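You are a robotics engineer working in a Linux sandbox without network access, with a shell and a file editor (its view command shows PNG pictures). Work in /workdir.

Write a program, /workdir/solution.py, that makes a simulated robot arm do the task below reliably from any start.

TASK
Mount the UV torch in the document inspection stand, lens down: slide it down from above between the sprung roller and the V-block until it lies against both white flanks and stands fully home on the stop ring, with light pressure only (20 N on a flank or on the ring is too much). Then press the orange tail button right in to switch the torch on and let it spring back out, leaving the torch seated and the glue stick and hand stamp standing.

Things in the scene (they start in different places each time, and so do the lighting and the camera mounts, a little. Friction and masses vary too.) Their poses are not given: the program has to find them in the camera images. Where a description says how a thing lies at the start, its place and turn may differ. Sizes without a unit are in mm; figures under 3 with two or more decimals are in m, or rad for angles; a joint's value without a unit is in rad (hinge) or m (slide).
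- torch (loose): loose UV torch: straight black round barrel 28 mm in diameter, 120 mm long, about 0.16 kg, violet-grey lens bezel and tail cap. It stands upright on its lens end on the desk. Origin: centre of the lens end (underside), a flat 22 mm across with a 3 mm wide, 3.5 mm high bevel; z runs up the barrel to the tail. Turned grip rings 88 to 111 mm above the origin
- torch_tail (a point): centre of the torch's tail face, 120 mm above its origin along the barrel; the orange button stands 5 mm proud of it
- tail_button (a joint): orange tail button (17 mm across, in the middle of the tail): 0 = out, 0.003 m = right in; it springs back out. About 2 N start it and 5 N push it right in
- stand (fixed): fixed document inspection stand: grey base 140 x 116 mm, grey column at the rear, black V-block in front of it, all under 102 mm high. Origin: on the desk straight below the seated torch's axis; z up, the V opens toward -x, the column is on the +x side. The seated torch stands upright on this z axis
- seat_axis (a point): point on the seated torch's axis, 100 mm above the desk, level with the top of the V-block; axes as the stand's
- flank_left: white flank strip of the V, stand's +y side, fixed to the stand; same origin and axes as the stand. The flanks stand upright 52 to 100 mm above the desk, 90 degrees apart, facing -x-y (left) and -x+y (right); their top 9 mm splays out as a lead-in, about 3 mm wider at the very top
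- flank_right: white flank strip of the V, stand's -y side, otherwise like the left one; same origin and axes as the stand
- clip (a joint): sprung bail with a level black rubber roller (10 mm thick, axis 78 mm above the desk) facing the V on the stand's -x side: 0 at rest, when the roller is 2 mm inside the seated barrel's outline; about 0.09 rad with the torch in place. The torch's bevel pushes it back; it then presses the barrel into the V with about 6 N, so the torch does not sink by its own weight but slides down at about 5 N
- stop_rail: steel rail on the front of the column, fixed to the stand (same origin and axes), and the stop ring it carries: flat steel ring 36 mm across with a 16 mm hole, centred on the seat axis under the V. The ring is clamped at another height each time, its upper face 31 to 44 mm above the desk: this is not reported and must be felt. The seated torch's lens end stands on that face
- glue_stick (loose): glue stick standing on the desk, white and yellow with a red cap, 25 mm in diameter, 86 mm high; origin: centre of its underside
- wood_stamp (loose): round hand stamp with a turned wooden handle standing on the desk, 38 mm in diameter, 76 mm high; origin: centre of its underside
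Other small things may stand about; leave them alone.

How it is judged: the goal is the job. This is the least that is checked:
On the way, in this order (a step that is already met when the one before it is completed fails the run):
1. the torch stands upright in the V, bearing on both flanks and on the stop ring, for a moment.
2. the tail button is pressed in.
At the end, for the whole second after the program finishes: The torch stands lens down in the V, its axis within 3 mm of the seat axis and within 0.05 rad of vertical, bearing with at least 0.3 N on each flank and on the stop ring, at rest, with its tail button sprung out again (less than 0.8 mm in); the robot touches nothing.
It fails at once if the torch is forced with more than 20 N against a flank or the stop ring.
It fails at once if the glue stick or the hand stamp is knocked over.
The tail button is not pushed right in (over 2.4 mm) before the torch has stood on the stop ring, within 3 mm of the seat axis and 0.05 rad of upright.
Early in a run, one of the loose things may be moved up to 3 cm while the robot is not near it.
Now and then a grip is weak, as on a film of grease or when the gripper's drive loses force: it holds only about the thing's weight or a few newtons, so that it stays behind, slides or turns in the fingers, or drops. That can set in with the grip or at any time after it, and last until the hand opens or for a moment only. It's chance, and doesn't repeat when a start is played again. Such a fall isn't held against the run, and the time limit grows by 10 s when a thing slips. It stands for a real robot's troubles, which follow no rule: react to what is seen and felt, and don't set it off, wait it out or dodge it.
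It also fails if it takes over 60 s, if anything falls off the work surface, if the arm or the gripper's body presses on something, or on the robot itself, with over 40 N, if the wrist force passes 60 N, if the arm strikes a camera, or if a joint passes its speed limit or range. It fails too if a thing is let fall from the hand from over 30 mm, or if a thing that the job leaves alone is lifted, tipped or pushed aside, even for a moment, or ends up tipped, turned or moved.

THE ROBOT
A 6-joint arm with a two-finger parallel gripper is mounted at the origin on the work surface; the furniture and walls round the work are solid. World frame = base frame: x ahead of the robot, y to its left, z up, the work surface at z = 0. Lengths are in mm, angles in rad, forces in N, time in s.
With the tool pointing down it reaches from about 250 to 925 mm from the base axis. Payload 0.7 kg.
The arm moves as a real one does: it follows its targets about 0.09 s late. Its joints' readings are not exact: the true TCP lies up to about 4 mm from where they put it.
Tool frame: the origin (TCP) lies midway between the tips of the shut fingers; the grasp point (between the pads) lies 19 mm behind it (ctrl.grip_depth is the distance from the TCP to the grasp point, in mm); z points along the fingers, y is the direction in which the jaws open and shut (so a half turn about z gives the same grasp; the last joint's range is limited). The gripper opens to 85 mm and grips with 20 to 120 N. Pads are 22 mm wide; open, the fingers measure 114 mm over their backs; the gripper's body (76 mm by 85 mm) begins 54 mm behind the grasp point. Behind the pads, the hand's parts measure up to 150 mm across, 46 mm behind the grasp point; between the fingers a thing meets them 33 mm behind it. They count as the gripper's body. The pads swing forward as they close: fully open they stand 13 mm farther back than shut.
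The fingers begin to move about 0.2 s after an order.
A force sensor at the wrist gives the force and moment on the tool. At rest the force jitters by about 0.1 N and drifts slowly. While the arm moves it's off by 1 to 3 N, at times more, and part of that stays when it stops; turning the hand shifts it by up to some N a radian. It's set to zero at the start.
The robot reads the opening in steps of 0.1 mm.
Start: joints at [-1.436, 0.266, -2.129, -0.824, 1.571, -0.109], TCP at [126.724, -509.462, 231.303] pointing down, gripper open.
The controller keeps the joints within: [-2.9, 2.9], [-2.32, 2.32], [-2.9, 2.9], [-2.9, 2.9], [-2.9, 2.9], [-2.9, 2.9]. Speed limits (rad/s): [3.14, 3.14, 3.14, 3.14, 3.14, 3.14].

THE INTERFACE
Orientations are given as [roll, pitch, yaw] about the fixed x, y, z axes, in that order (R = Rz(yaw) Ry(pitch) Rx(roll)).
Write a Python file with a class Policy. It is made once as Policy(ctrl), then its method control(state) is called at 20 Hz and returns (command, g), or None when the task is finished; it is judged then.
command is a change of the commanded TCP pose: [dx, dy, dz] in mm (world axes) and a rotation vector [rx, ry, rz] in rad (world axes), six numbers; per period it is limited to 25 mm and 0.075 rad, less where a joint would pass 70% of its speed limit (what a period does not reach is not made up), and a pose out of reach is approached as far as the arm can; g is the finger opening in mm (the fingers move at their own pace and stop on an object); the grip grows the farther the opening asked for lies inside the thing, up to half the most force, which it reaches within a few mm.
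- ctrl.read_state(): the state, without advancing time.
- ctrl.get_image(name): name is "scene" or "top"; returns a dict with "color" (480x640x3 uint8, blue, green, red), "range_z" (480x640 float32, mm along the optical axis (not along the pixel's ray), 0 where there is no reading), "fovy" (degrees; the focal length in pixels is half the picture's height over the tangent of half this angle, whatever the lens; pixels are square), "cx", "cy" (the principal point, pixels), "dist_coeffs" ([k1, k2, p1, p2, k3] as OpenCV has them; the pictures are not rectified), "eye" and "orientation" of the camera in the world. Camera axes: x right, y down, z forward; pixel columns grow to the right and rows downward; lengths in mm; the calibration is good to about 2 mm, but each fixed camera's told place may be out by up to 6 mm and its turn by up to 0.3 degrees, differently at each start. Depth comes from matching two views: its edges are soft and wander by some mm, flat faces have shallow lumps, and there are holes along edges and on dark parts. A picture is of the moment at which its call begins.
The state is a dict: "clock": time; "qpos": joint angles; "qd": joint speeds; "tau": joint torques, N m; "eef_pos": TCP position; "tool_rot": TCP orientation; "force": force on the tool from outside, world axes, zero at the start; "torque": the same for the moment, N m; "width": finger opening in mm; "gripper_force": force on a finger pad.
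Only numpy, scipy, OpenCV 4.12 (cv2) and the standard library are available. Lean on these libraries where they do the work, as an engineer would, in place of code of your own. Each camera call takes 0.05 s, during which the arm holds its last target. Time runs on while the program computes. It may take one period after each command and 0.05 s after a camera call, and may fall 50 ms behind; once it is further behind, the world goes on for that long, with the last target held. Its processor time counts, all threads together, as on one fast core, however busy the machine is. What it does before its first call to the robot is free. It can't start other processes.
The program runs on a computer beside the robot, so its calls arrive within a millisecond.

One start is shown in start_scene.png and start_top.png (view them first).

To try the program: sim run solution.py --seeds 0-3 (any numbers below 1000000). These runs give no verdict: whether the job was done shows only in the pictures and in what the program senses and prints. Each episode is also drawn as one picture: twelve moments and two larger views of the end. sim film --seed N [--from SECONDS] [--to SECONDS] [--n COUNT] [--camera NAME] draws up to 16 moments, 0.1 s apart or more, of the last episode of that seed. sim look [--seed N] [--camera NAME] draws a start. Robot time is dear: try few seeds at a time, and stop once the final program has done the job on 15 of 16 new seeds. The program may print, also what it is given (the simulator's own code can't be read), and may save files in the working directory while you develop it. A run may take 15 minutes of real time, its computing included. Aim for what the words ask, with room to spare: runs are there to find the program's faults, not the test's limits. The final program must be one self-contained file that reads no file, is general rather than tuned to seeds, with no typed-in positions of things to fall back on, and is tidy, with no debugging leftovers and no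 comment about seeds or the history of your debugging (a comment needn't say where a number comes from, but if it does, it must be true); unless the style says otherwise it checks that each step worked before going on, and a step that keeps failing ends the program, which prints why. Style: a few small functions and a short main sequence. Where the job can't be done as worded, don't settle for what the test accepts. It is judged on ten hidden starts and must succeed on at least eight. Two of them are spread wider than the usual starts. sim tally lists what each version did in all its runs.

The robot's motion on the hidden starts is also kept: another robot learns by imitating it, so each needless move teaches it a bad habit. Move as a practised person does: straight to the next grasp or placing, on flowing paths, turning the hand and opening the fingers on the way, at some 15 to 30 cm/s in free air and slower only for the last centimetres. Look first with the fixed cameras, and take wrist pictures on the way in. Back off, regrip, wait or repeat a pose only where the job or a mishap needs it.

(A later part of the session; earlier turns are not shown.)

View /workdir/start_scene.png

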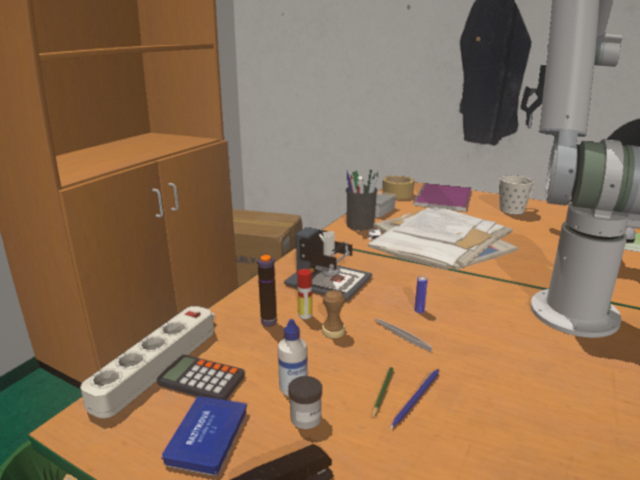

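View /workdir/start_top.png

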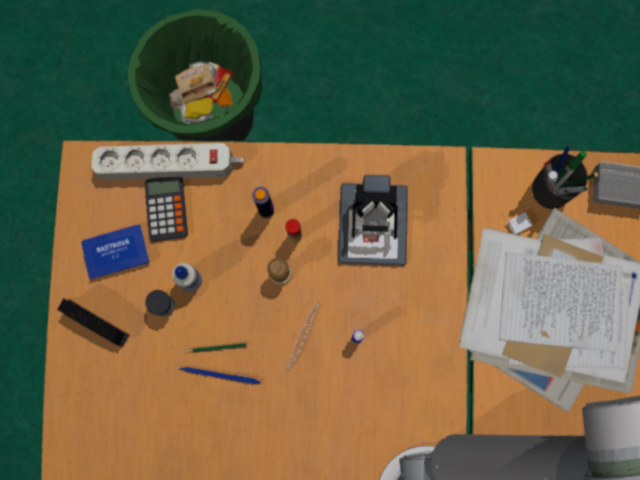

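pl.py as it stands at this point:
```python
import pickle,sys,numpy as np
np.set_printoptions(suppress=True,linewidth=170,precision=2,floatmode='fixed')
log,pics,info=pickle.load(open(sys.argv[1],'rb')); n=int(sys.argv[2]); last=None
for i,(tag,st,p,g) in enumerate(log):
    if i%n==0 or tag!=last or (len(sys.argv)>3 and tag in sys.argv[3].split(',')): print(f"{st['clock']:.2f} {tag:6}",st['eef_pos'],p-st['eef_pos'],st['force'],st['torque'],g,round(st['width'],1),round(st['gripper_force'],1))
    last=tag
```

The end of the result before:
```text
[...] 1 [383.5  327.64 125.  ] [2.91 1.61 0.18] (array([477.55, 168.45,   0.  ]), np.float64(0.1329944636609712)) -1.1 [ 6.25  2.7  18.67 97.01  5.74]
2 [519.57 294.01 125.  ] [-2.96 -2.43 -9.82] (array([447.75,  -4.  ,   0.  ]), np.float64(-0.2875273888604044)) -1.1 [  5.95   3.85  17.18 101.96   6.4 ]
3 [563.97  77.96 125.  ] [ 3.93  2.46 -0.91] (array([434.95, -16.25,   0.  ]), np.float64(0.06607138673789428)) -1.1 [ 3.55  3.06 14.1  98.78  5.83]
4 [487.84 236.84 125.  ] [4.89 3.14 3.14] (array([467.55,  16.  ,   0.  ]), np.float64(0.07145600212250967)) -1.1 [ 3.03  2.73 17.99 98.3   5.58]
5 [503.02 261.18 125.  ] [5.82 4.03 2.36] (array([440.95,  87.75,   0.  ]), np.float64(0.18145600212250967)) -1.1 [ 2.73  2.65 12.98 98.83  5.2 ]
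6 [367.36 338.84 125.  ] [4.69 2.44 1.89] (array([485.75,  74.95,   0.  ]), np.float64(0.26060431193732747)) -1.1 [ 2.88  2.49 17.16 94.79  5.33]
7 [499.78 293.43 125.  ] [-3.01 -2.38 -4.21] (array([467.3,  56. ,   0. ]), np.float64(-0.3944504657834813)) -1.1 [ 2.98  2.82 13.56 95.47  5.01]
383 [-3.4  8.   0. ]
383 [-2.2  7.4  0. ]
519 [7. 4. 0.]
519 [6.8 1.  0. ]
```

```bash
cd /workdir; cat solution.py dbg_tail.py > dbg.py; sim run dbg.py --seeds 0-2
```

```text
seed 0: ran (5.86 s, 0.11 s of it while the program computed)
  peaks (forces smoothed over 0.04 s; joint_speed as a share of its limit): {'wrist_N': 6.85, 'joint_speed': 0.25}
  printed:
    giving up: lost
    data/r_443_235.pkl btn [443.8 235.2 125. ] [438.1 234.7 125. ] off [array([5.6, 0.4, 0. ])] yaw [-1.06]
    hang [85.7]
seed 1: ran (15.72 s, 0.12 s of it while the program computed)
  peaks (forces smoothed over 0.04 s; joint_speed as a share of its limit): {'wrist_N': 14.52, 'joint_speed': 0.27}
  printed:
    stroke 2.466314363685143
    the torch is seated and switched on
    data/r_383_327.pkl btn [383.5 327.6 125. ] [409.5 310.4 125. ] off [array([-3. ,  7.2,  0. ])] yaw [-1.06]
    hang [96.1, 96.2, 96.2, 96.0, 94.7, 94.8, 94.9, 94.6, 94.6, 94.6]
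seed 2: ran (15.46 s, 0.11 s of it while the program computed)
  peaks (forces smoothed over 0.04 s; joint_speed as a share of its limit): {'wrist_N': 15.06, 'joint_speed': 0.23}
  printed:
    stroke 3.1061886442850266
    the torch is seated and switched on
    data/r_519_294.pkl btn [519.6 294.  125. ] [527.4 302.8 125. ] off [array([7. , 1.4, 0. ])] yaw [-1.15]
    hang [92.4, 92.9, 92.6, 92.8, 92.5, 92.4, 92.4, 92.6, 92.2]
seed 0 drawn, picture: /workdir/pics/film_13_0.png
seed 1 drawn, picture: /workdir/pics/film_13_1.png
seed 2 drawn, picture: /workdir/pics/film_13_2.png
3 run
```

```bash
cd /workdir; sed -i 's/{tag:6}/{tag[:22]:22}/' pl.py; python3 pl.py data/r_443_235.pkl 1 | tail -32; echo;  python3 pl.py data/r_383_327.pkl 1 | awk '$1>4.2' | awk '$1>6.9 || NR%2==0' | cut -c1-135
```

View /workdir/pics/film_13_1.png

View /workdir/pics/film_13_0.png

```text
2.96 grasp/glide            [420.74 102.83 195.14] [ 7.63 25.94 -3.91] [-0.94  0.41 -0.05] [0.04 0.03 0.00] 54 54.0 0.0
3.01 grasp/glide            [421.99 110.36 193.91] [ 7.96 30.31 -2.76] [-1.93 -1.82 -0.05] [-0.05  0.04 -0.01] 54 54.0 0.0
3.06 grasp/glide            [423.86 120.07 193.19] [ 7.47 32.51 -1.80] [-0.76 -0.51  0.30] [-0.03  0.03  0.01] 54 54.0 0.0
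3.11 grasp/glide            [426.21 131.29 193.18] [ 6.34 33.22 -1.43] [-0.08  0.73 -0.47] [-0.01  0.03  0.01] 54 54.0 0.0
3.16 grasp/glide            [428.36 143.12 193.57] [ 5.30 33.34 -1.54] [-1.07 -0.07 -0.62] [-0.00  0.01  0.00] 54 54.0 0.0
3.21 grasp/glide            [429.77 155.04 193.85] [ 4.90 33.38 -1.87] [-1.14 -0.56 -0.21] [ 0.01  0.03 -0.00] 54 54.0 0.0
3.26 grasp/glide            [430.97 166.99 194.21] [ 4.61 33.37 -3.01] [-0.30  0.24  0.09] [ 0.01  0.02 -0.00] 54 54.0 0.0
3.31 grasp/glide            [432.12 178.96 194.50] [ 4.32 33.11 -5.68] [-0.14 -0.74 -0.19] [ 0.00  0.03 -0.01] 54 54.0 0.0
3.36 grasp/glide            [433.23 190.93 194.41] [  3.96  31.47 -11.45] [-0.98 -0.76 -0.13] [-0.00  0.03  0.00] 54 54.0 0.0
3.41 grasp/glide            [434.24 202.77 193.33] [  3.42  26.14 -20.32] [-1.37 -0.01  1.64] [ 0.04  0.02 -0.00] 54 54.0 0.0
3.46 grasp/glide            [434.66 213.72 189.74] [  3.23  18.29 -28.29] [-1.04  1.01  1.21] [0.07 0.04 0.01] 54 54.0 0.0
3.51 grasp/glide            [435.62 222.88 183.49] [  2.37  10.61 -33.91] [-0.25  1.62  0.59] [0.09 0.04 0.01] 54 54.0 0.0
3.56 grasp/glide            [437.29 229.37 174.75] [  0.74   4.78 -36.07] [-0.58  0.09  0.26] [0.08 0.04 0.01] 54 54.0 0.0
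3.61 grasp/glide            [439.13 233.28 164.42] [ -1.07   1.18 -35.60] [-0.65  1.37 -0.71] [0.07 0.01 0.00] 54 54.0 0.0
3.66 grasp/glide            [439.39 234.85 152.72] [ -1.32  -0.25 -32.72] [-1.35  0.20 -0.74] [0.05 0.02 0.01] 54 54.0 0.0
3.71 grasp/glide            [439.11 235.30 141.39] [ -1.04  -0.64 -29.13] [-1.05 -0.44 -0.51] [ 0.03  0.06 -0.01] 54 54.0 0.0
3.76 grasp/glide            [438.96 235.39 131.28] [ -0.89  -0.70 -25.69] [-0.61  0.01 -0.04] [0.02 0.04 0.00] 54 54.0 0.0
3.81 grasp/glide            [438.95 235.39 122.46] [ -0.87  -0.70 -22.46] [-0.67 -0.09 -0.92] [ 0.02  0.03 -0.01] 54 54.0 0.0
3.86 grasp/glide            [438.96 235.40 114.83] [ -0.88  -0.70 -19.30] [-0.78  0.14 -0.46] [0.01 0.04 0.01] 54 54.0 0.0
3.91 grasp/glide            [438.95 235.39 108.33] [ -0.88  -0.70 -16.12] [-0.42  0.34 -0.86] [ 0.02  0.03 -0.01] 54 54.0 0.0
3.96 grasp/glide            [438.93 235.39 102.93] [ -0.86  -0.69 -12.82] [-1.01  0.44 -0.57] [ 0.02  0.04 -0.00] 54 54.0 0.0
4.01 grasp/glide            [438.92 235.35  98.64] [-0.84 -0.66 -8.64] [-0.92  0.70 -0.44] [0.01 0.03 0.00] 54 54.0 0.0
4.06 grasp/fingers          [438.83 235.24  95.32] [-0.75 -0.54 -5.32] [-0.80  0.10  0.00] [0.03 0.02 0.00] 20 54.0 0.0
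4.11 grasp/fingers          [438.56 235.09  93.19] [-0.48 -0.40 -3.19] [-0.78  0.14 -0.38] [0.02 0.03 0.00] 20 54.0 0.0
4.16 grasp/fingers          [438.45 235.02  92.33] [-0.38 -0.33 -2.33] [-0.92 -0.37 -0.28] [ 0.03  0.04 -0.00] 20 54.0 0.0
4.21 grasp/fingers          [438.53 235.03  92.17] [-0.45 -0.33 -2.17] [-0.86  0.13 -0.07] [0.02 0.03 0.01] 20 54.0 0.0
4.26 grasp/fingers          [438.58 235.03  92.13] [-0.50 -0.33 -2.13] [-0.65  0.07  0.01] [ 0.02  0.02 -0.01] 20 54.0 0.0
4.31 grasp/fingers          [438.55 235.00  92.01] [-0.48 -0.30 -2.01] [-0.73  0.20 -0.38] [ 0.02  0.04 -0.01] 20 48.1 0.0
4.36 grasp/fingers          [438.45 234.94  91.78] [-0.38 -0.25 -1.78] [-0.86  0.26 -0.30] [0.02 0.04 0.01] 20 40.7 0.0
4.41 grasp/fingers          [438.34 234.89  91.53] [-0.27 -0.19 -1.53] [-0.90  0.39 -0.10] [ 0.01  0.02 -0.00] 20 33.3 0.0
4.46 grasp/fingers          [438.24 234.84  91.29] [-0.16 -0.15 -1.29] [-0.81  0.45 -0.09] [0.03 0.03 0.01] 20 25.8 0.0
4.51                        [438.38 234.89  91.32] [-0.30 -0.19 -1.32] [-1.62  0.04  4.23] [-0.07  0.25 -0.02] 20 20.9 28.0

4.27 grasp/fingers          [410.14 311.07  96.32] [-0.60 -0.63 -6.32] [ 0.89  0.41 -0.19] [ 0.01 -0.01 -0.00] 20 54.0 0.0
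4.37 grasp/fingers          [409.78 310.77  92.54] [-0.24 -0.34 -2.54] [0.52 0.41 0.08] [0.01 0.00 0.02] 20 54.0 0.0
4.47 grasp/fingers          [409.89 310.79  92.13] [-0.35 -0.35 -2.13] [ 0.41  0.67 -0.09] [0.01 0.01 0.01] 20 54.0 0.0
4.57 grasp/fingers          [409.87 310.74  91.85] [-0.33 -0.30 -1.85] [ 0.51  0.66 -0.09] [ 0.02 -0.00  0.01] 20 40.7 0.0
4.67 grasp/fingers          [409.95 310.77  91.65] [-0.41 -0.33 -1.65] [ 0.31 -0.02  8.44] [-0.18  0.28  0.01] 20 26.5 60.9
4.77 carry/glide            [410.00 310.80  91.69] [-0.46 -0.36  3.56] [-0.58  0.29  4.59] [-0.18  0.33  0.01] 20 26.5 58.8
4.87 carry/glide            [409.00 310.16  91.67] [ 0.55  0.27 15.83] [ 2.08  1.33 -0.97] [ 0.10 -0.17  0.02] 20 26.5 59.6
4.97 carry/glide            [405.41 308.03  97.34] [ 4.16  2.35 29.41] [-0.18 -0.40 -2.56] [0.01 0.03 0.01] 20 26.8 42.9
5.07 carry/glide            [404.72 307.61 113.15] [ 4.99  2.46 38.34] [-0.06  0.19 -2.19] [ 0.03 -0.01  0.02] 20 26.9 35.8
5.17 carry/glide            [405.20 307.91 136.18] [ 5.00  1.16 40.29] [ 0.29  0.18 -1.54] [ 0.02 -0.01  0.02] 20 26.9 35.7
5.27 carry/glide            [405.70 308.20 161.71] [ 6.05 -2.32 39.48] [ 0.87  0.72 -2.29] [ 0.03 -0.02 -0.00] 20 26.9 35.7
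5.37 carry/glide            [406.20 307.32 186.75] [ 10.90 -12.52  35.63] [-0.09  0.90 -1.52] [0.08 0.02 0.00] 20 26.9 35.7
5.47 carry/glide            [410.07 300.53 210.01] [ 17.26 -26.92  19.68] [-0.46  1.93 -0.43] [0.15 0.05 0.01] 20 26.9 35.7
5.57 carry/glide            [419.26 283.81 224.23] [ 18.94 -32.71   5.77] [1.92 1.72 0.82] [0.08 0.00 0.01] 20 26.9 35.7
5.67 carry/glide            [431.32 262.25 227.82] [ 17.75 -33.65   2.18] [ 0.66  0.18 -1.36] [ 0.02 -0.02  0.01] 20 26.9 35.7
5.77 carry/glide            [443.71 240.06 228.45] [ 16.23 -33.97   1.55] [ 0.48  1.13 -1.58] [ 0.03 -0.03  0.02] 20 26.9 35.7
5.87 carry/glide            [454.66 217.46 228.14] [ 14.87 -31.21   0.80] [ 1.02  0.57 -1.34] [ 0.01 -0.03  0.01] 20 26.9 35.7
5.97 carry/glide            [464.23 196.19 228.14] [ 12.59 -25.05  -4.85] [-0.32 -0.01 -1.82] [-0.02 -0.05 -0.00] 20 26.9 35.7
6.12 carry/glide            [474.93 174.41 224.98] [  7.07 -13.98  -9.29] [ 0.51  0.84 -1.35] [ 0.00 -0.00  0.00] 20 26.9 35.7
6.22 carry/glide            [479.59 165.85 219.94] [  2.07  -4.71 -14.02] [0.74 0.42 0.06] [-0.06 -0.04  0.01] 20 26.9 35.7
6.32 carry/glide            [481.34 161.75 210.30] [ 0.21 -0.37 -9.17] [ 0.40  0.10 -2.05] [-0.02 -0.03  0.02] 20 26.9 35.7
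6.42 seat_torch             [480.65 161.56 202.33] [ 0.89 -0.18 -3.20] [ 0.49  0.69 -1.78] [ 0.02 -0.01  0.01] 20 26.9 35.7
6.52 seat_torch/slide/feel_ [481.01 161.64 199.75] [ 0.54 -0.26 -2.62] [ 0.50  0.31 -1.39] [ 0.02 -0.01  0.02] 20 26.9 35.7
6.62 seat_torch/slide/feel_ [481.41 161.73 198.46] [ 0.15 -0.32 -3.33] [ 0.52  0.61 -1.35] [ 0.02 -0.02  0.02] 20 26.9 35.7
6.72 seat_torch/slide/feel_ [481.50 161.56 196.60] [ 0.05 -0.18 -3.47] [ 0.22  0.12 -1.13] [ 0.01 -0.00  0.00] 20 26.9 35.7
6.82 seat_torch/slide/feel_ [481.58 161.23 194.52] [-0.02  0.16 -3.39] [ 0.55  0.64 -1.73] [0.00 0.00 0.01] 20 26.9 35.7
6.92 seat_torch/slide/feel_ [481.61 161.05 192.43] [-0.05  0.37 -3.30] [ 0.14  0.75 -1.51] [ 0.02 -0.01  0.01] 20 26.9 35.7
6.97 seat_torch/slide/feel_ [481.63 161.02 191.39] [-0.07  0.41 -3.26] [ 0.41  0.67 -0.91] [ 0.01 -0.00  0.01] 20 26.9 35.7
7.02 seat_torch/slide/feel_ [481.64 161.01 190.37] [-0.07  0.42 -3.24] [ 0.67  0.47 -1.18] [0.01 0.01 0.01] 20 26.9 35.7
7.07 seat_torch/slide/feel_ [481.64 161.01 189.35] [-0.05  0.42 -3.22] [ 0.71  0.35 -1.38] [ 0.01 -0.01  0.01] 20 26.9 35.7
7.12 seat_torch/slide/feel_ [481.64 161.01 188.34] [-0.07  0.44 -3.21] [ 0.06  0.87 -1.06] [ 0.02 -0.00  0.01] 20 26.9 35.7
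7.17 seat_torch/slide/feel_ [481.65 161.01 187.33] [-0.09  0.45 -3.20] [ 0.29  0.67 -1.41] [ 0.01 -0.01 -0.01] 20 26.9 35.7
7.22 seat_torch/slide/feel_ [481.66 161.01 186.32] [-0.09  0.46 -3.19] [ 0.48  0.76 -1.34] [0.01 0.00 0.00] 20 26.9 35.7
7.27 seat_torch/slide/feel_ [481.65 161.01 185.32] [-0.08  0.45 -3.19] [ 0.51  0.21 -1.33] [0.02 0.00 0.00] 20 26.9 35.7
7.37 seat_torch/slide/feel_ [481.53 161.03 183.58] [ 0.02  0.44 -2.45] [ 0.14  0.39 -1.14] [0.01 0.00 0.00] 20 26.9 35.7
7.42 seat_torch/slide/feel_ [481.62 161.07 183.07] [-0.07  0.39 -2.94] [ 0.27  0.35 -1.27] [ 0.02 -0.00  0.00] 20 26.9 35.7
7.47 seat_torch/slide/feel_ [481.72 161.09 182.40] [-0.16  0.36 -3.27] [ 0.56  0.29 -0.77] [ 0.00 -0.02  0.00] 20 26.9 35.7
7.52 seat_torch/slide/feel_ [481.71 161.09 181.46] [-0.17  0.37 -3.33] [ 0.22  0.50 -1.02] [ 0.00 -0.01  0.01] 20 26.9 35.7
7.57 seat_torch/slide/feel_ [481.66 161.08 180.42] [-0.13  0.37 -3.29] [ 0.10  0.42 -1.35] [ 0.01 -0.01  0.00] 20 26.9 35.7
7.62 seat_torch/slide/feel_ [481.62 161.07 179.36] [-0.10  0.39 -3.23] [ 0.19  0.62 -1.61] [ 0.01 -0.01  0.00] 20 26.9 35.7
7.67 seat_torch/slide/feel_ [481.60 161.07 178.32] [-0.08  0.37 -3.19] [ 0.51  0.03 -1.33] [ 0.01 -0.00  0.02] 20 26.9 35.7
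7.77 seat_torch/slide/feel_ [481.47 161.04 176.56] [ 0.06  0.40 -2.43] [ 0.52  0.36 -1.09] [ 0.00 -0.00  0.00] 20 26.9 35.7
7.82 seat_torch/slide/feel_ [481.55 161.09 176.06] [-0.03  0.35 -2.93] [ 0.34  0.57 -0.64] [ 0.01 -0.00  0.01] 20 26.9 35.7
7.87 seat_torch/slide/feel_ [481.66 161.14 175.38] [-0.14  0.31 -3.25] [ 0.40  0.57 -1.06] [ 0.02 -0.01  0.01] 20 26.9 35.7
7.92 seat_torch/slide/feel_ [481.67 161.14 174.45] [-0.15  0.31 -3.32] [ 0.15  0.29 -1.08] [ 0.01 -0.01  0.02] 20 26.9 35.7
7.97 seat_torch/slide/feel_ [481.62 161.13 173.41] [-0.09  0.32 -3.28] [ 0.87  0.48 -1.06] [ 0.01 -0.01  0.01] 20 26.9 35.7
8.02 seat_torch/slide/feel_ [481.85 161.17 172.58] [-0.28  0.29 -3.45] [1.21 0.86 0.36] [ 0.05 -0.20  0.01] 20 26.9 35.9
8.07 seat_torch/slide/feel_ [482.17 161.24 171.84] [-0.55  0.26 -3.71] [1.26 1.22 0.62] [ 0.07 -0.28 -0.00] 20 26.9 35.7
8.17 seat_torch/slide/feel_ [482.68 161.36 170.63] [-0.95  0.19 -4.08] [2.65 1.41 1.55] [ 0.23 -0.55  0.01] 20 26.9 35.7
8.22 seat_torch/slide/feel_ [482.88 161.41 170.20] [-1.03  0.21 -5.20] [2.88 1.82 1.72] [ 0.28 -0.62  0.01] 20 26.9 35.7
8.27 seat_torch/slide/feel_ [483.13 161.48 169.38] [-1.15  0.20 -5.75] [2.94 1.68 2.96] [ 0.33 -0.72  0.00] 20 26.9 35.6
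8.32 seat_torch/slide/feel_ [483.36 161.60 168.15] [-1.27  0.16 -5.72] [2.72 1.88 4.03] [ 0.40 -0.69  0.04] 20 27.1 35.6
8.37 seat_torch/slide/feel_ [483.35 161.60 166.55] [-1.12  0.24 -5.36] [3.24 2.17 3.80] [ 0.45 -0.83  0.02] 20 27.1 35.6
8.47 seat_torch/slide/feel_ [482.61 161.45 163.26] [-0.15  0.51 -3.83] [ 5.08  2.79 -0.84] [ 0.66 -1.26 -0.01] 20 27.1 35.7
8.52 seat_torch/slide/feel_ [482.67 161.46 162.39] [-0.01  0.61 -4.71] [4.28 2.71 0.08] [ 0.59 -1.13  0.01] 20 27.1 35.7
8.57 seat_torch/slide/feel_ [482.78 161.48 161.20] [ 0.07  0.69 -5.26] [ 4.11  2.61 -0.10] [ 0.56 -1.03  0.02] 20 27.1 35.5
8.62 seat_torch/slide/feel_ [482.85 161.50 159.55] [ 0.18  0.80 -5.37] [ 4.19  2.85 -0.31] [ 0.56 -1.01  0.02] 20 27.1 35.5
8.72 seat_torch/slide/feel_ [482.90 161.51 156.38] [ 0.33  0.90 -3.94] [ 4.47  2.66 -0.64] [ 0.59 -1.11  0.02] 20 27.1 35.4
8.77 seat_torch/slide/feel_ [483.09 161.55 155.39] [ 0.34  0.96 -4.70] [4.32 2.39 0.08] [ 0.53 -0.96  0.02] 20 27.1 35.1
8.82 seat_torch/slide/feel_ [483.28 161.59 154.05] [ 0.32  1.00 -5.11] [3.75 2.04 0.23] [ 0.50 -0.88  0.02] 20 27.1 34.9
8.87 seat_torch/slide/feel_ [483.40 161.61 152.36] [ 0.34  1.06 -5.17] [3.39 2.08 0.22] [ 0.49 -0.84  0.04] 20 27.1 34.7
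8.97 seat_torch/slide/feel_ [483.53 161.64 149.26] [ 0.38  1.12 -3.82] [ 3.87  2.23 -0.34] [ 0.51 -0.89  0.01] 20 27.1 34.6
9.02 seat_torch/slide/feel_ [483.72 161.67 148.29] [ 0.35  1.16 -4.61] [ 3.36  1.89 -0.14] [ 0.42 -0.74  0.01] 20 27.1 34.4
9.07 seat_torch/slide/feel_ [483.87 161.70 146.96] [ 0.33  1.20 -5.02] [2.94 1.89 0.22] [ 0.35 -0.61  0.03] 20 27.1 34.3
9.12 seat_torch/slide/feel_ [483.94 161.71 145.26] [ 0.37  1.24 -3.67] [2.67 1.54 0.41] [ 0.33 -0.58  0.02] 20 27.1 34.2
9.22 seat_torch/slide/feel_ [484.02 161.73 142.21] [ 0.42  1.30 -0.97] [3.25 1.88 0.01] [ 0.35 -0.65  0.01] 20 27.1 34.2
9.27 seat_torch/slide/feel_ [484.08 161.74 141.65] [ 0.48  1.36 -0.76] [2.63 1.80 0.00] [ 0.29 -0.52 -0.00] 20 27.1 34.2
9.32 seat_torch/slide/feel_ [484.18 161.76 141.39] [ 0.44  1.40 -0.86] [1.78 1.62 0.20] [ 0.23 -0.37  0.00] 20 27.1 34.1
9.37 seat_torch/slide/feel_ [484.28 161.78 141.17] [ 0.39  1.42 -0.98] [1.41 1.20 0.60] [ 0.20 -0.24  0.00] 20 27.1 34.0
9.42 seat_torch/slide/feel_ [484.38 161.78 140.91] [ 0.31  1.46 -1.07] [0.74 1.39 0.59] [ 0.16 -0.14  0.01] 20 27.1 34.0
9.47 seat_torch/slide/feel_ [484.50 161.77 140.63] [ 0.19  1.51 -1.14] [0.43 1.18 0.73] [ 0.13 -0.03  0.00] 20 27.1 33.9
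9.52 seat_torch/slide/feel_ [484.60 161.78 140.32] [ 0.08  1.51 -1.18] [0.09 0.72 1.04] [0.05 0.07 0.01] 20 27.1 33.9
9.57 seat_torch/slide/feel_ [484.53 161.91 139.95] [ 0.16  1.38 -1.17] [0.54 0.33 0.93] [-0.02 -0.05  0.01] 20 27.1 33.9
9.62 seat_torch/slide/feel_ [484.49 162.06 139.61] [ 0.19  1.21 -1.17] [0.35 0.16 0.97] [-0.09 -0.02  0.01] 20 27.1 33.9
9.67 seat_torch/slide/feel_ [484.48 162.18 139.27] [ 0.20  1.04 -1.18] [ 0.46 -0.36  0.83] [-0.18  0.02  0.01] 20 27.1 33.9
9.72 seat_torch/slide/feel_ [484.47 162.28 138.92] [ 0.21  0.89 -1.19] [ 0.40 -0.69  1.03] [-0.23  0.05  0.02] 20 27.1 33.9
9.77 seat_torch/slide/feel_ [484.47 162.34 138.58] [ 0.20  0.77 -1.19] [ 0.21 -0.83  1.24] [-0.27  0.09 -0.00] 20 27.1 33.9
9.82 seat_torch/slide/feel_ [484.47 162.37 138.24] [ 0.18  0.66 -1.20] [ 0.03 -0.97  1.16] [-0.29  0.12  0.01] 20 27.1 33.9
9.87 seat_torch/slide/feel_ [484.47 162.39 137.90] [ 0.15  0.57 -1.22] [-0.10 -1.18  1.00] [-0.31  0.14 -0.00] 20 27.1 33.9
9.92 seat_torch/slide/feel_ [484.47 162.38 137.57] [ 0.11  0.49 -1.23] [-0.43 -1.20  0.92] [-0.33  0.16 -0.00] 20 27.1 33.9
9.97 seat_torch/slide/feel_ [484.47 162.38 137.24] [ 0.07  0.41 -1.26] [-0.44 -1.18  0.82] [-0.32  0.18  0.00] 20 27.1 33.9
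10.02 seat_torch/slide/feel_ [484.46 162.38 136.92] [ 0.04  0.34 -1.28] [-0.35 -0.97  0.78] [-0.32  0.18 -0.00] 20 27.1 33.9
10.07 seat_torch/slide/feel_ [484.46 162.38 136.61] [ 0.02  0.27 -1.33] [-0.11 -0.98  0.86] [-0.32  0.16  0.01] 20 27.1 35.0
10.17 seat_torch/slide/feel_ [484.44 162.38 136.09] [ 0.01  0.20 -1.15] [-0.13 -1.05  1.30] [-0.32  0.14  0.00] 20 27.1 35.0
10.22 seat_torch/slide/feel_ [484.44 162.38 135.91] [-0.01  0.11 -1.32] [ 0.08 -1.26  0.94] [-0.34  0.17  0.01] 20 27.1 35.0
10.27 seat_torch/slide/feel_ [484.43 162.37 135.66] [-0.01  0.03 -1.43] [ 0.11 -1.24  1.01] [-0.33  0.15  0.02] 20 27.1 35.0
10.32 seat_torch/slide/feel_ [484.42 162.37 135.36] [-0.01 -0.06 -1.47] [ 0.19 -1.34  1.01] [-0.31  0.14  0.00] 20 27.1 35.0
10.37 seat_torch/slide/feel_ [484.40 162.37 135.02] [-0.02 -0.13 -1.49] [ 0.07 -1.17  0.93] [-0.32  0.10  0.00] 20 27.1 35.0
10.42 seat_torch/slide/feel_ [484.39 162.37 134.68] [-0.01 -0.20 -1.49] [ 0.24 -0.91  0.82] [-0.31  0.08  0.00] 20 27.1 35.0
10.47 seat_torch/slide/feel_ [484.38 162.37 134.34] [-0.01 -0.27 -1.51] [ 0.35 -1.04  0.89] [-0.29  0.05  0.00] 20 27.1 35.0
10.52 seat_torch/slide/feel_ [484.37 162.37 134.00] [ 0.01 -0.35 -1.52] [ 0.55 -1.10  1.00] [-0.27  0.02  0.00] 20 27.1 35.0
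10.57 seat_torch/slide/feel_ [484.36 162.36 133.66] [ 0.03 -0.41 -1.53] [ 0.49 -0.76  0.63] [-0.26  0.01 -0.00] 20 27.1 35.0
10.62 seat_torch/slide/feel_ [484.35 162.36 133.32] [ 0.06 -0.46 -1.53] [ 0.92 -0.64  0.71] [-0.25 -0.02  0.01] 20 27.1 35.0
10.67 seat_torch/slide/feel_ [484.34 162.36 132.98] [ 0.08 -0.52 -1.54] [ 0.60 -0.69  0.91] [-0.25 -0.04  0.01] 20 27.1 35.0
10.72 seat_torch/slide/feel_ [484.33 162.36 132.63] [ 0.09 -0.58 -1.54] [ 0.51 -0.86  0.80] [-0.24 -0.03  0.01] 20 27.1 35.0
10.77 seat_torch/slide/feel_ [484.30 162.40 132.26] [ 0.14 -0.69 -1.53] [ 0.74 -0.85  0.63] [-0.25 -0.05  0.01] 20 27.1 35.0
10.82 seat_torch/slide/feel_ [484.28 162.42 131.91] [ 0.18 -0.76 -1.52] [ 0.73 -0.60  0.73] [-0.23 -0.05  0.01] 20 27.1 35.0
10.87 seat_torch/slide/feel_ [484.26 162.43 131.56] [ 0.21 -0.83 -1.52] [ 0.64 -0.69  0.67] [-0.24 -0.08 -0.00] 20 27.1 35.0
10.92 seat_torch/slide/feel_ [484.25 162.44 131.20] [ 0.26 -0.89 -1.51] [ 1.08 -0.67  0.70] [-0.24 -0.09 -0.01] 20 27.1 35.0
10.97 seat_torch/slide/feel_ [484.24 162.44 130.85] [ 0.29 -0.94 -1.51] [ 1.01 -0.64  0.87] [-0.22 -0.11  0.01] 20 27.1 35.0
11.02 seat_torch/slide/feel_ [484.24 162.44 130.50] [ 0.32 -1.00 -1.51] [ 0.99 -0.69  0.78] [-0.22 -0.10 -0.00] 20 27.1 35.0
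11.12 seat_torch/slide/feel_ [484.21 162.47 129.89] [ 0.39 -1.09 -1.25] [ 1.11 -0.68  0.68] [-0.22 -0.12  0.00] 20 27.1 35.0
11.17 seat_torch/slide/feel_ [484.23 162.42 129.69] [ 0.41 -1.09 -1.40] [ 1.26 -0.50  0.60] [-0.14 -0.12  0.01] 20 27.1 35.0
11.22 seat_torch/slide/feel_ [484.30 162.30 129.43] [ 0.37 -0.97 -1.49] [0.94 0.29 0.95] [-0.04 -0.07  0.01] 20 27.1 35.0
11.27 seat_torch/slide/feel_ [484.37 162.12 129.10] [ 0.31 -0.79 -1.51] [0.65 0.55 0.56] [ 0.07 -0.03  0.00] 20 27.1 35.0
11.32 seat_torch/slide/feel_ [484.42 161.98 128.73] [ 0.26 -0.60 -1.49] [0.49 1.31 0.87] [ 0.15 -0.02  0.01] 20 27.1 35.0
11.37 seat_torch/slide/feel_ [484.47 161.85 128.36] [ 0.21 -0.43 -1.48] [0.60 1.30 0.81] [ 0.18 -0.03  0.02] 20 27.1 35.0
11.42 seat_torch/slide/feel_ [484.52 161.76 128.00] [ 0.17 -0.29 -1.47] [0.45 1.39 0.61] [ 0.20 -0.02  0.01] 20 27.1 35.0
11.47 seat_torch/slide/feel_ [484.55 161.69 127.64] [ 0.15 -0.18 -1.46] [0.66 1.29 0.63] [ 0.22 -0.02  0.01] 20 27.1 35.0
11.52 seat_torch/slide/feel_ [484.58 161.64 127.28] [ 0.12 -0.10 -1.45] [0.46 1.18 0.87] [ 0.21 -0.00  0.01] 20 27.1 35.0
11.57 seat_torch/slide/feel_ [484.60 161.61 126.92] [ 0.10 -0.02 -1.44] [0.25 1.30 0.50] [0.23 0.00 0.00] 20 27.1 35.0
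11.62 seat_torch/slide/feel_ [484.61 161.59 126.56] [ 0.06  0.05 -1.43] [-0.03  1.44  0.65] [0.22 0.02 0.03] 20 27.1 35.0
11.67 seat_torch/slide/feel_ [484.62 161.58 126.21] [ 0.04  0.09 -1.42] [0.07 1.11 0.56] [0.21 0.03 0.02] 20 27.1 35.0
11.72 seat_torch/slide/feel_ [484.62 161.58 125.86] [ 0.02  0.13 -1.42] [0.18 1.10 0.80] [0.22 0.02 0.01] 20 27.1 35.0
11.77 seat_torch/slide/feel_ [484.62 161.58 125.51] [ 0.02  0.17 -1.42] [0.24 1.41 0.85] [0.22 0.03 0.00] 20 27.1 35.0
11.82 seat_torch/slide/feel_ [484.70 161.56 125.27] [-0.15  0.17 -1.37] [-1.40 -0.02  3.62] [-0.09  0.35  0.01] 20 27.1 35.4
11.87 seat_torch/slide/feel_ [484.77 161.57 125.12] [-0.45  0.10 -0.63] [-3.99 -0.74  8.87] [-0.27  0.85  0.01] 20 26.5 59.6
11.92 seat_torch/slide/feel_ [484.79 161.56 125.11] [-0.71  0.06  0.09] [-4.51 -0.47  9.64] [-0.23  0.99  0.01] 20 26.5 59.8
11.97 seat_torch/slide/feel_ [484.77 161.56 125.11] [-0.88  0.02  0.79] [-3.44 -0.43  9.56] [-0.19  0.83  0.01] 20 26.5 59.7
12.02 switch_on/fingers      [484.77 161.56 125.11] [-0.89  0.02  0.79] [-3.49 -0.34  9.64] [-0.19  0.82  0.02] 42 26.5 59.7
12.07 switch_on/fingers      [484.77 161.56 125.11] [-0.88  0.02  0.79] [-3.43 -0.65  9.55] [-0.19  0.81  0.03] 42 26.5 59.7
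12.12 switch_on/fingers      [484.77 161.56 125.11] [-0.88  0.02  0.79] [-3.51 -0.38  9.62] [-0.19  0.82  0.00] 42 26.5 59.7
12.17 switch_on/fingers      [484.77 161.56 125.11] [-0.89  0.02  0.79] [-3.58 -0.45  9.51] [-0.19  0.81  0.01] 42 26.5 59.7
12.22 switch_on/fingers      [484.77 161.56 125.11] [-0.89  0.02  0.79] [-3.35 -0.32  9.54] [-0.19  0.81  0.01] 42 26.5 59.7
12.27 switch_on/fingers      [484.36 161.48 124.79] [-0.47  0.10  1.11] [0.51 0.77 0.29] [ 0.01 -0.01  0.01] 42 32.4 0.0
12.32 switch_on/fingers      [484.05 161.40 124.56] [-0.16  0.18  1.34] [0.50 0.33 0.17] [ 0.01 -0.01  0.01] 42 39.8 0.0
12.37 switch_on/glide        [483.86 161.34 124.42] [0.06 0.24 3.23] [ 0.43  0.40 -0.02] [ 0.01 -0.00  0.01] 42 41.9 0.0
12.42 switch_on/glide        [483.68 161.25 124.28] [0.31 0.33 6.87] [0.63 0.22 0.29] [ 0.00 -0.02  0.02] 42 42.0 0.0
12.47 switch_on/glide        [483.04 161.09 124.54] [ 1.06  0.48 11.86] [ 0.60  0.64 -0.06] [ 0.02 -0.02  0.01] 42 42.0 0.0
12.52 switch_on/glide        [481.89 160.84 126.06] [ 2.35  0.74 17.34] [0.40 0.78 0.31] [ 0.01 -0.01  0.00] 42 42.0 0.0
12.57 switch_on/glide        [480.38 160.50 129.22] [ 4.01  1.06 21.46] [ 0.46  0.56 -0.60] [0.01 0.01 0.00] 42 42.0 0.0
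12.62 switch_on/glide        [479.91 160.41 134.67] [ 4.60  1.16 22.22] [ 0.70  0.55 -0.28] [0.02 0.00 0.01] 0 42.0 0.0
12.67 switch_on/glide        [480.30 160.49 141.74] [ 4.31  1.07 20.27] [0.78 0.37 0.71] [ 0.02 -0.01  0.01] 0 42.0 0.0
12.72 switch_on/glide        [480.93 160.63 149.10] [ 3.76  0.93 16.91] [-0.03 -0.18  1.28] [ 0.02 -0.00  0.01] 0 42.0 0.0
12.77 switch_on/glide        [481.44 160.74 155.65] [ 3.31  0.82 13.18] [ 0.05 -0.08  1.09] [ 0.02 -0.02  0.02] 0 42.0 0.0
12.82 switch_on/glide        [481.73 160.80 160.91] [3.04 0.76 9.07] [0.89 0.57 0.59] [ 0.02 -0.00  0.01] 0 42.0 0.0
12.87 switch_on/fingers      [482.03 160.86 164.93] [2.74 0.69 5.05] [0.75 0.45 0.08] [ 0.01 -0.01  0.02] 0 36.1 0.0
12.92 switch_on/fingers      [482.60 160.98 167.75] [2.17 0.57 2.22] [0.81 0.60 0.94] [ 0.02 -0.01  0.01] 0 28.7 0.0
12.97 switch_on/fingers      [483.16 161.10 169.18] [1.61 0.46 0.80] [0.67 0.67 0.55] [ 0.02 -0.02  0.02] 0 21.2 0.0
13.02 switch_on/fingers      [483.41 161.15 169.48] [1.36 0.41 0.50] [ 0.63  0.26 -0.01] [ 0.01 -0.02  0.01] 0 13.8 0.0
13.07 switch_on/fingers      [483.54 161.17 169.54] [1.23 0.39 0.44] [ 0.57  0.49 -0.01] [ 0.02 -0.02  0.02] 0 6.2 0.0
13.12 switch_on/glide        [483.74 161.17 169.67] [ 1.03  0.39 -1.44] [0.65 0.58 0.07] [ 0.00 -0.00  0.01] 0 0.4 0.0
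13.17 switch_on/glide        [483.94 161.18 169.80] [ 0.83  0.38 -4.07] [0.47 0.88 0.36] [ 0.02 -0.00  0.00] 0 0.0 0.0
13.22 switch_on/glide        [484.00 161.02 169.80] [ 0.77  0.54 -6.57] [0.62 0.13 0.18] [-0.00  0.00  0.01] 0 0.0 0.0
13.27 switch_on/glide        [485.03 161.14 169.89] [-0.26  0.42 -9.16] [0.69 0.97 0.38] [0.01 0.00 0.01] 0 0.0 0.0
13.32 switch_on/glide        [486.58 161.44 169.09] [ -1.81   0.12 -10.76] [0.75 0.96 0.50] [-0.00  0.01  0.02] 0 0.0 0.0
13.37 switch_on/glide        [487.60 161.64 167.12] [-2.83 -0.08 -9.14] [1.07 0.83 0.90] [ 0.01 -0.03  0.01] 0 0.0 0.0
13.42 switch_on/feel_down    [487.40 161.60 164.07] [-2.63 -0.04 -6.59] [ 0.49  0.28 -0.15] [ 0.00 -0.02  0.01] 0 0.0 0.0
13.47 switch_on/feel_down    [486.69 161.45 161.37] [-1.92  0.11 -4.39] [1.62 0.49 2.25] [ 0.07 -0.24 -0.01] 0 -0.0 1.3
13.52 switch_on/feel_down    [486.79 161.47 160.30] [-2.02  0.09 -3.82] [0.71 0.81 3.86] [ 0.01 -0.03  0.01] 0 0.0 1.8
13.57 switch_on/feel_down    [486.76 161.46 159.68] [-1.99  0.10 -3.70] [1.21 0.59 4.55] [ 0.04 -0.12  0.01] 0 0.0 2.1
13.62 switch_on/feel_down    [486.73 161.46 159.21] [-1.96  0.10 -3.73] [1.49 0.66 4.76] [ 0.05 -0.19  0.01] 0 0.0 2.4
13.67 switch_on/feel_down    [486.91 161.50 158.96] [-2.14  0.06 -3.26] [-0.38  0.33 10.76] [-0.06  0.24  0.02] 0 0.0 5.3
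13.72 switch_on/feel_down    [487.15 161.55 158.90] [-2.38  0.01 -2.57] [-2.58 -0.19 13.53] [-0.11  0.55  0.01] 0 0.0 6.8
13.77 switch_on/feel_down    [487.19 161.56 158.90] [-2.42 -0.00 -1.94] [-2.43  0.06 13.54] [-0.13  0.58  0.01] 0 0.0 6.7
13.82 switch_on/feel_down    [487.20 161.56 158.90] [-2.43 -0.00 -1.30] [-2.42  0.09 13.54] [-0.12  0.59  0.01] 0 0.0 6.8
13.87 switch_on/glide        [487.19 161.56 158.90] [-2.43 -0.00  1.08] [-2.27  0.19 13.55] [-0.12  0.59  0.01] 0 0.0 6.8
13.92 switch_on/glide        [487.15 161.55 158.87] [-2.38  0.01  5.25] [-1.48  0.34 15.13] [-0.08  0.42  0.01] 0 0.0 7.5
13.97 switch_on/glide        [486.50 161.41 158.98] [-1.73  0.15 11.02] [2.97 1.29 9.69] [ 0.10 -0.45  0.01] 0 -0.0 4.9
14.02 switch_on/glide        [484.43 160.96 159.45] [ 0.34  0.59 18.05] [2.91 0.64 3.42] [ 0.11 -0.46  0.01] 0 0.0 2.4
14.07 switch_on/glide        [482.81 160.62 162.04] [ 1.96  0.94 22.55] [2.34 0.52 1.81] [ 0.09 -0.39  0.02] 0 0.0 1.2
14.12 switch_on/glide        [481.46 160.34 166.62] [ 3.31  1.22 23.97] [ 0.51  0.28 -1.09] [0.01 0.00 0.02] 0 0.0 0.0
14.17 switch_on/glide        [481.10 160.26 173.04] [ 3.67  1.29 22.45] [0.90 0.40 1.03] [ 0.01 -0.00  0.01] 0 0.0 0.0
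14.22 switch_on/glide        [481.51 160.35 180.09] [ 3.26  1.21 19.17] [0.37 0.08 0.59] [ 0.02 -0.03  0.01] 0 0.0 0.0
14.27 switch_on/glide        [481.92 160.44 186.37] [ 2.85  1.12 15.48] [0.44 0.15 0.76] [ 0.01 -0.01  0.02] 0 0.0 0.0
14.32 switch_on/glide        [482.13 160.48 191.36] [ 2.64  1.07 11.24] [0.30 0.62 0.44] [ 0.02 -0.00  0.02] 0 0.0 0.0
14.37                        [482.36 160.54 195.26] [2.41 1.02 7.34] [0.19 0.46 0.45] [ 0.02 -0.01  0.01] 0 0.0 0.0
```

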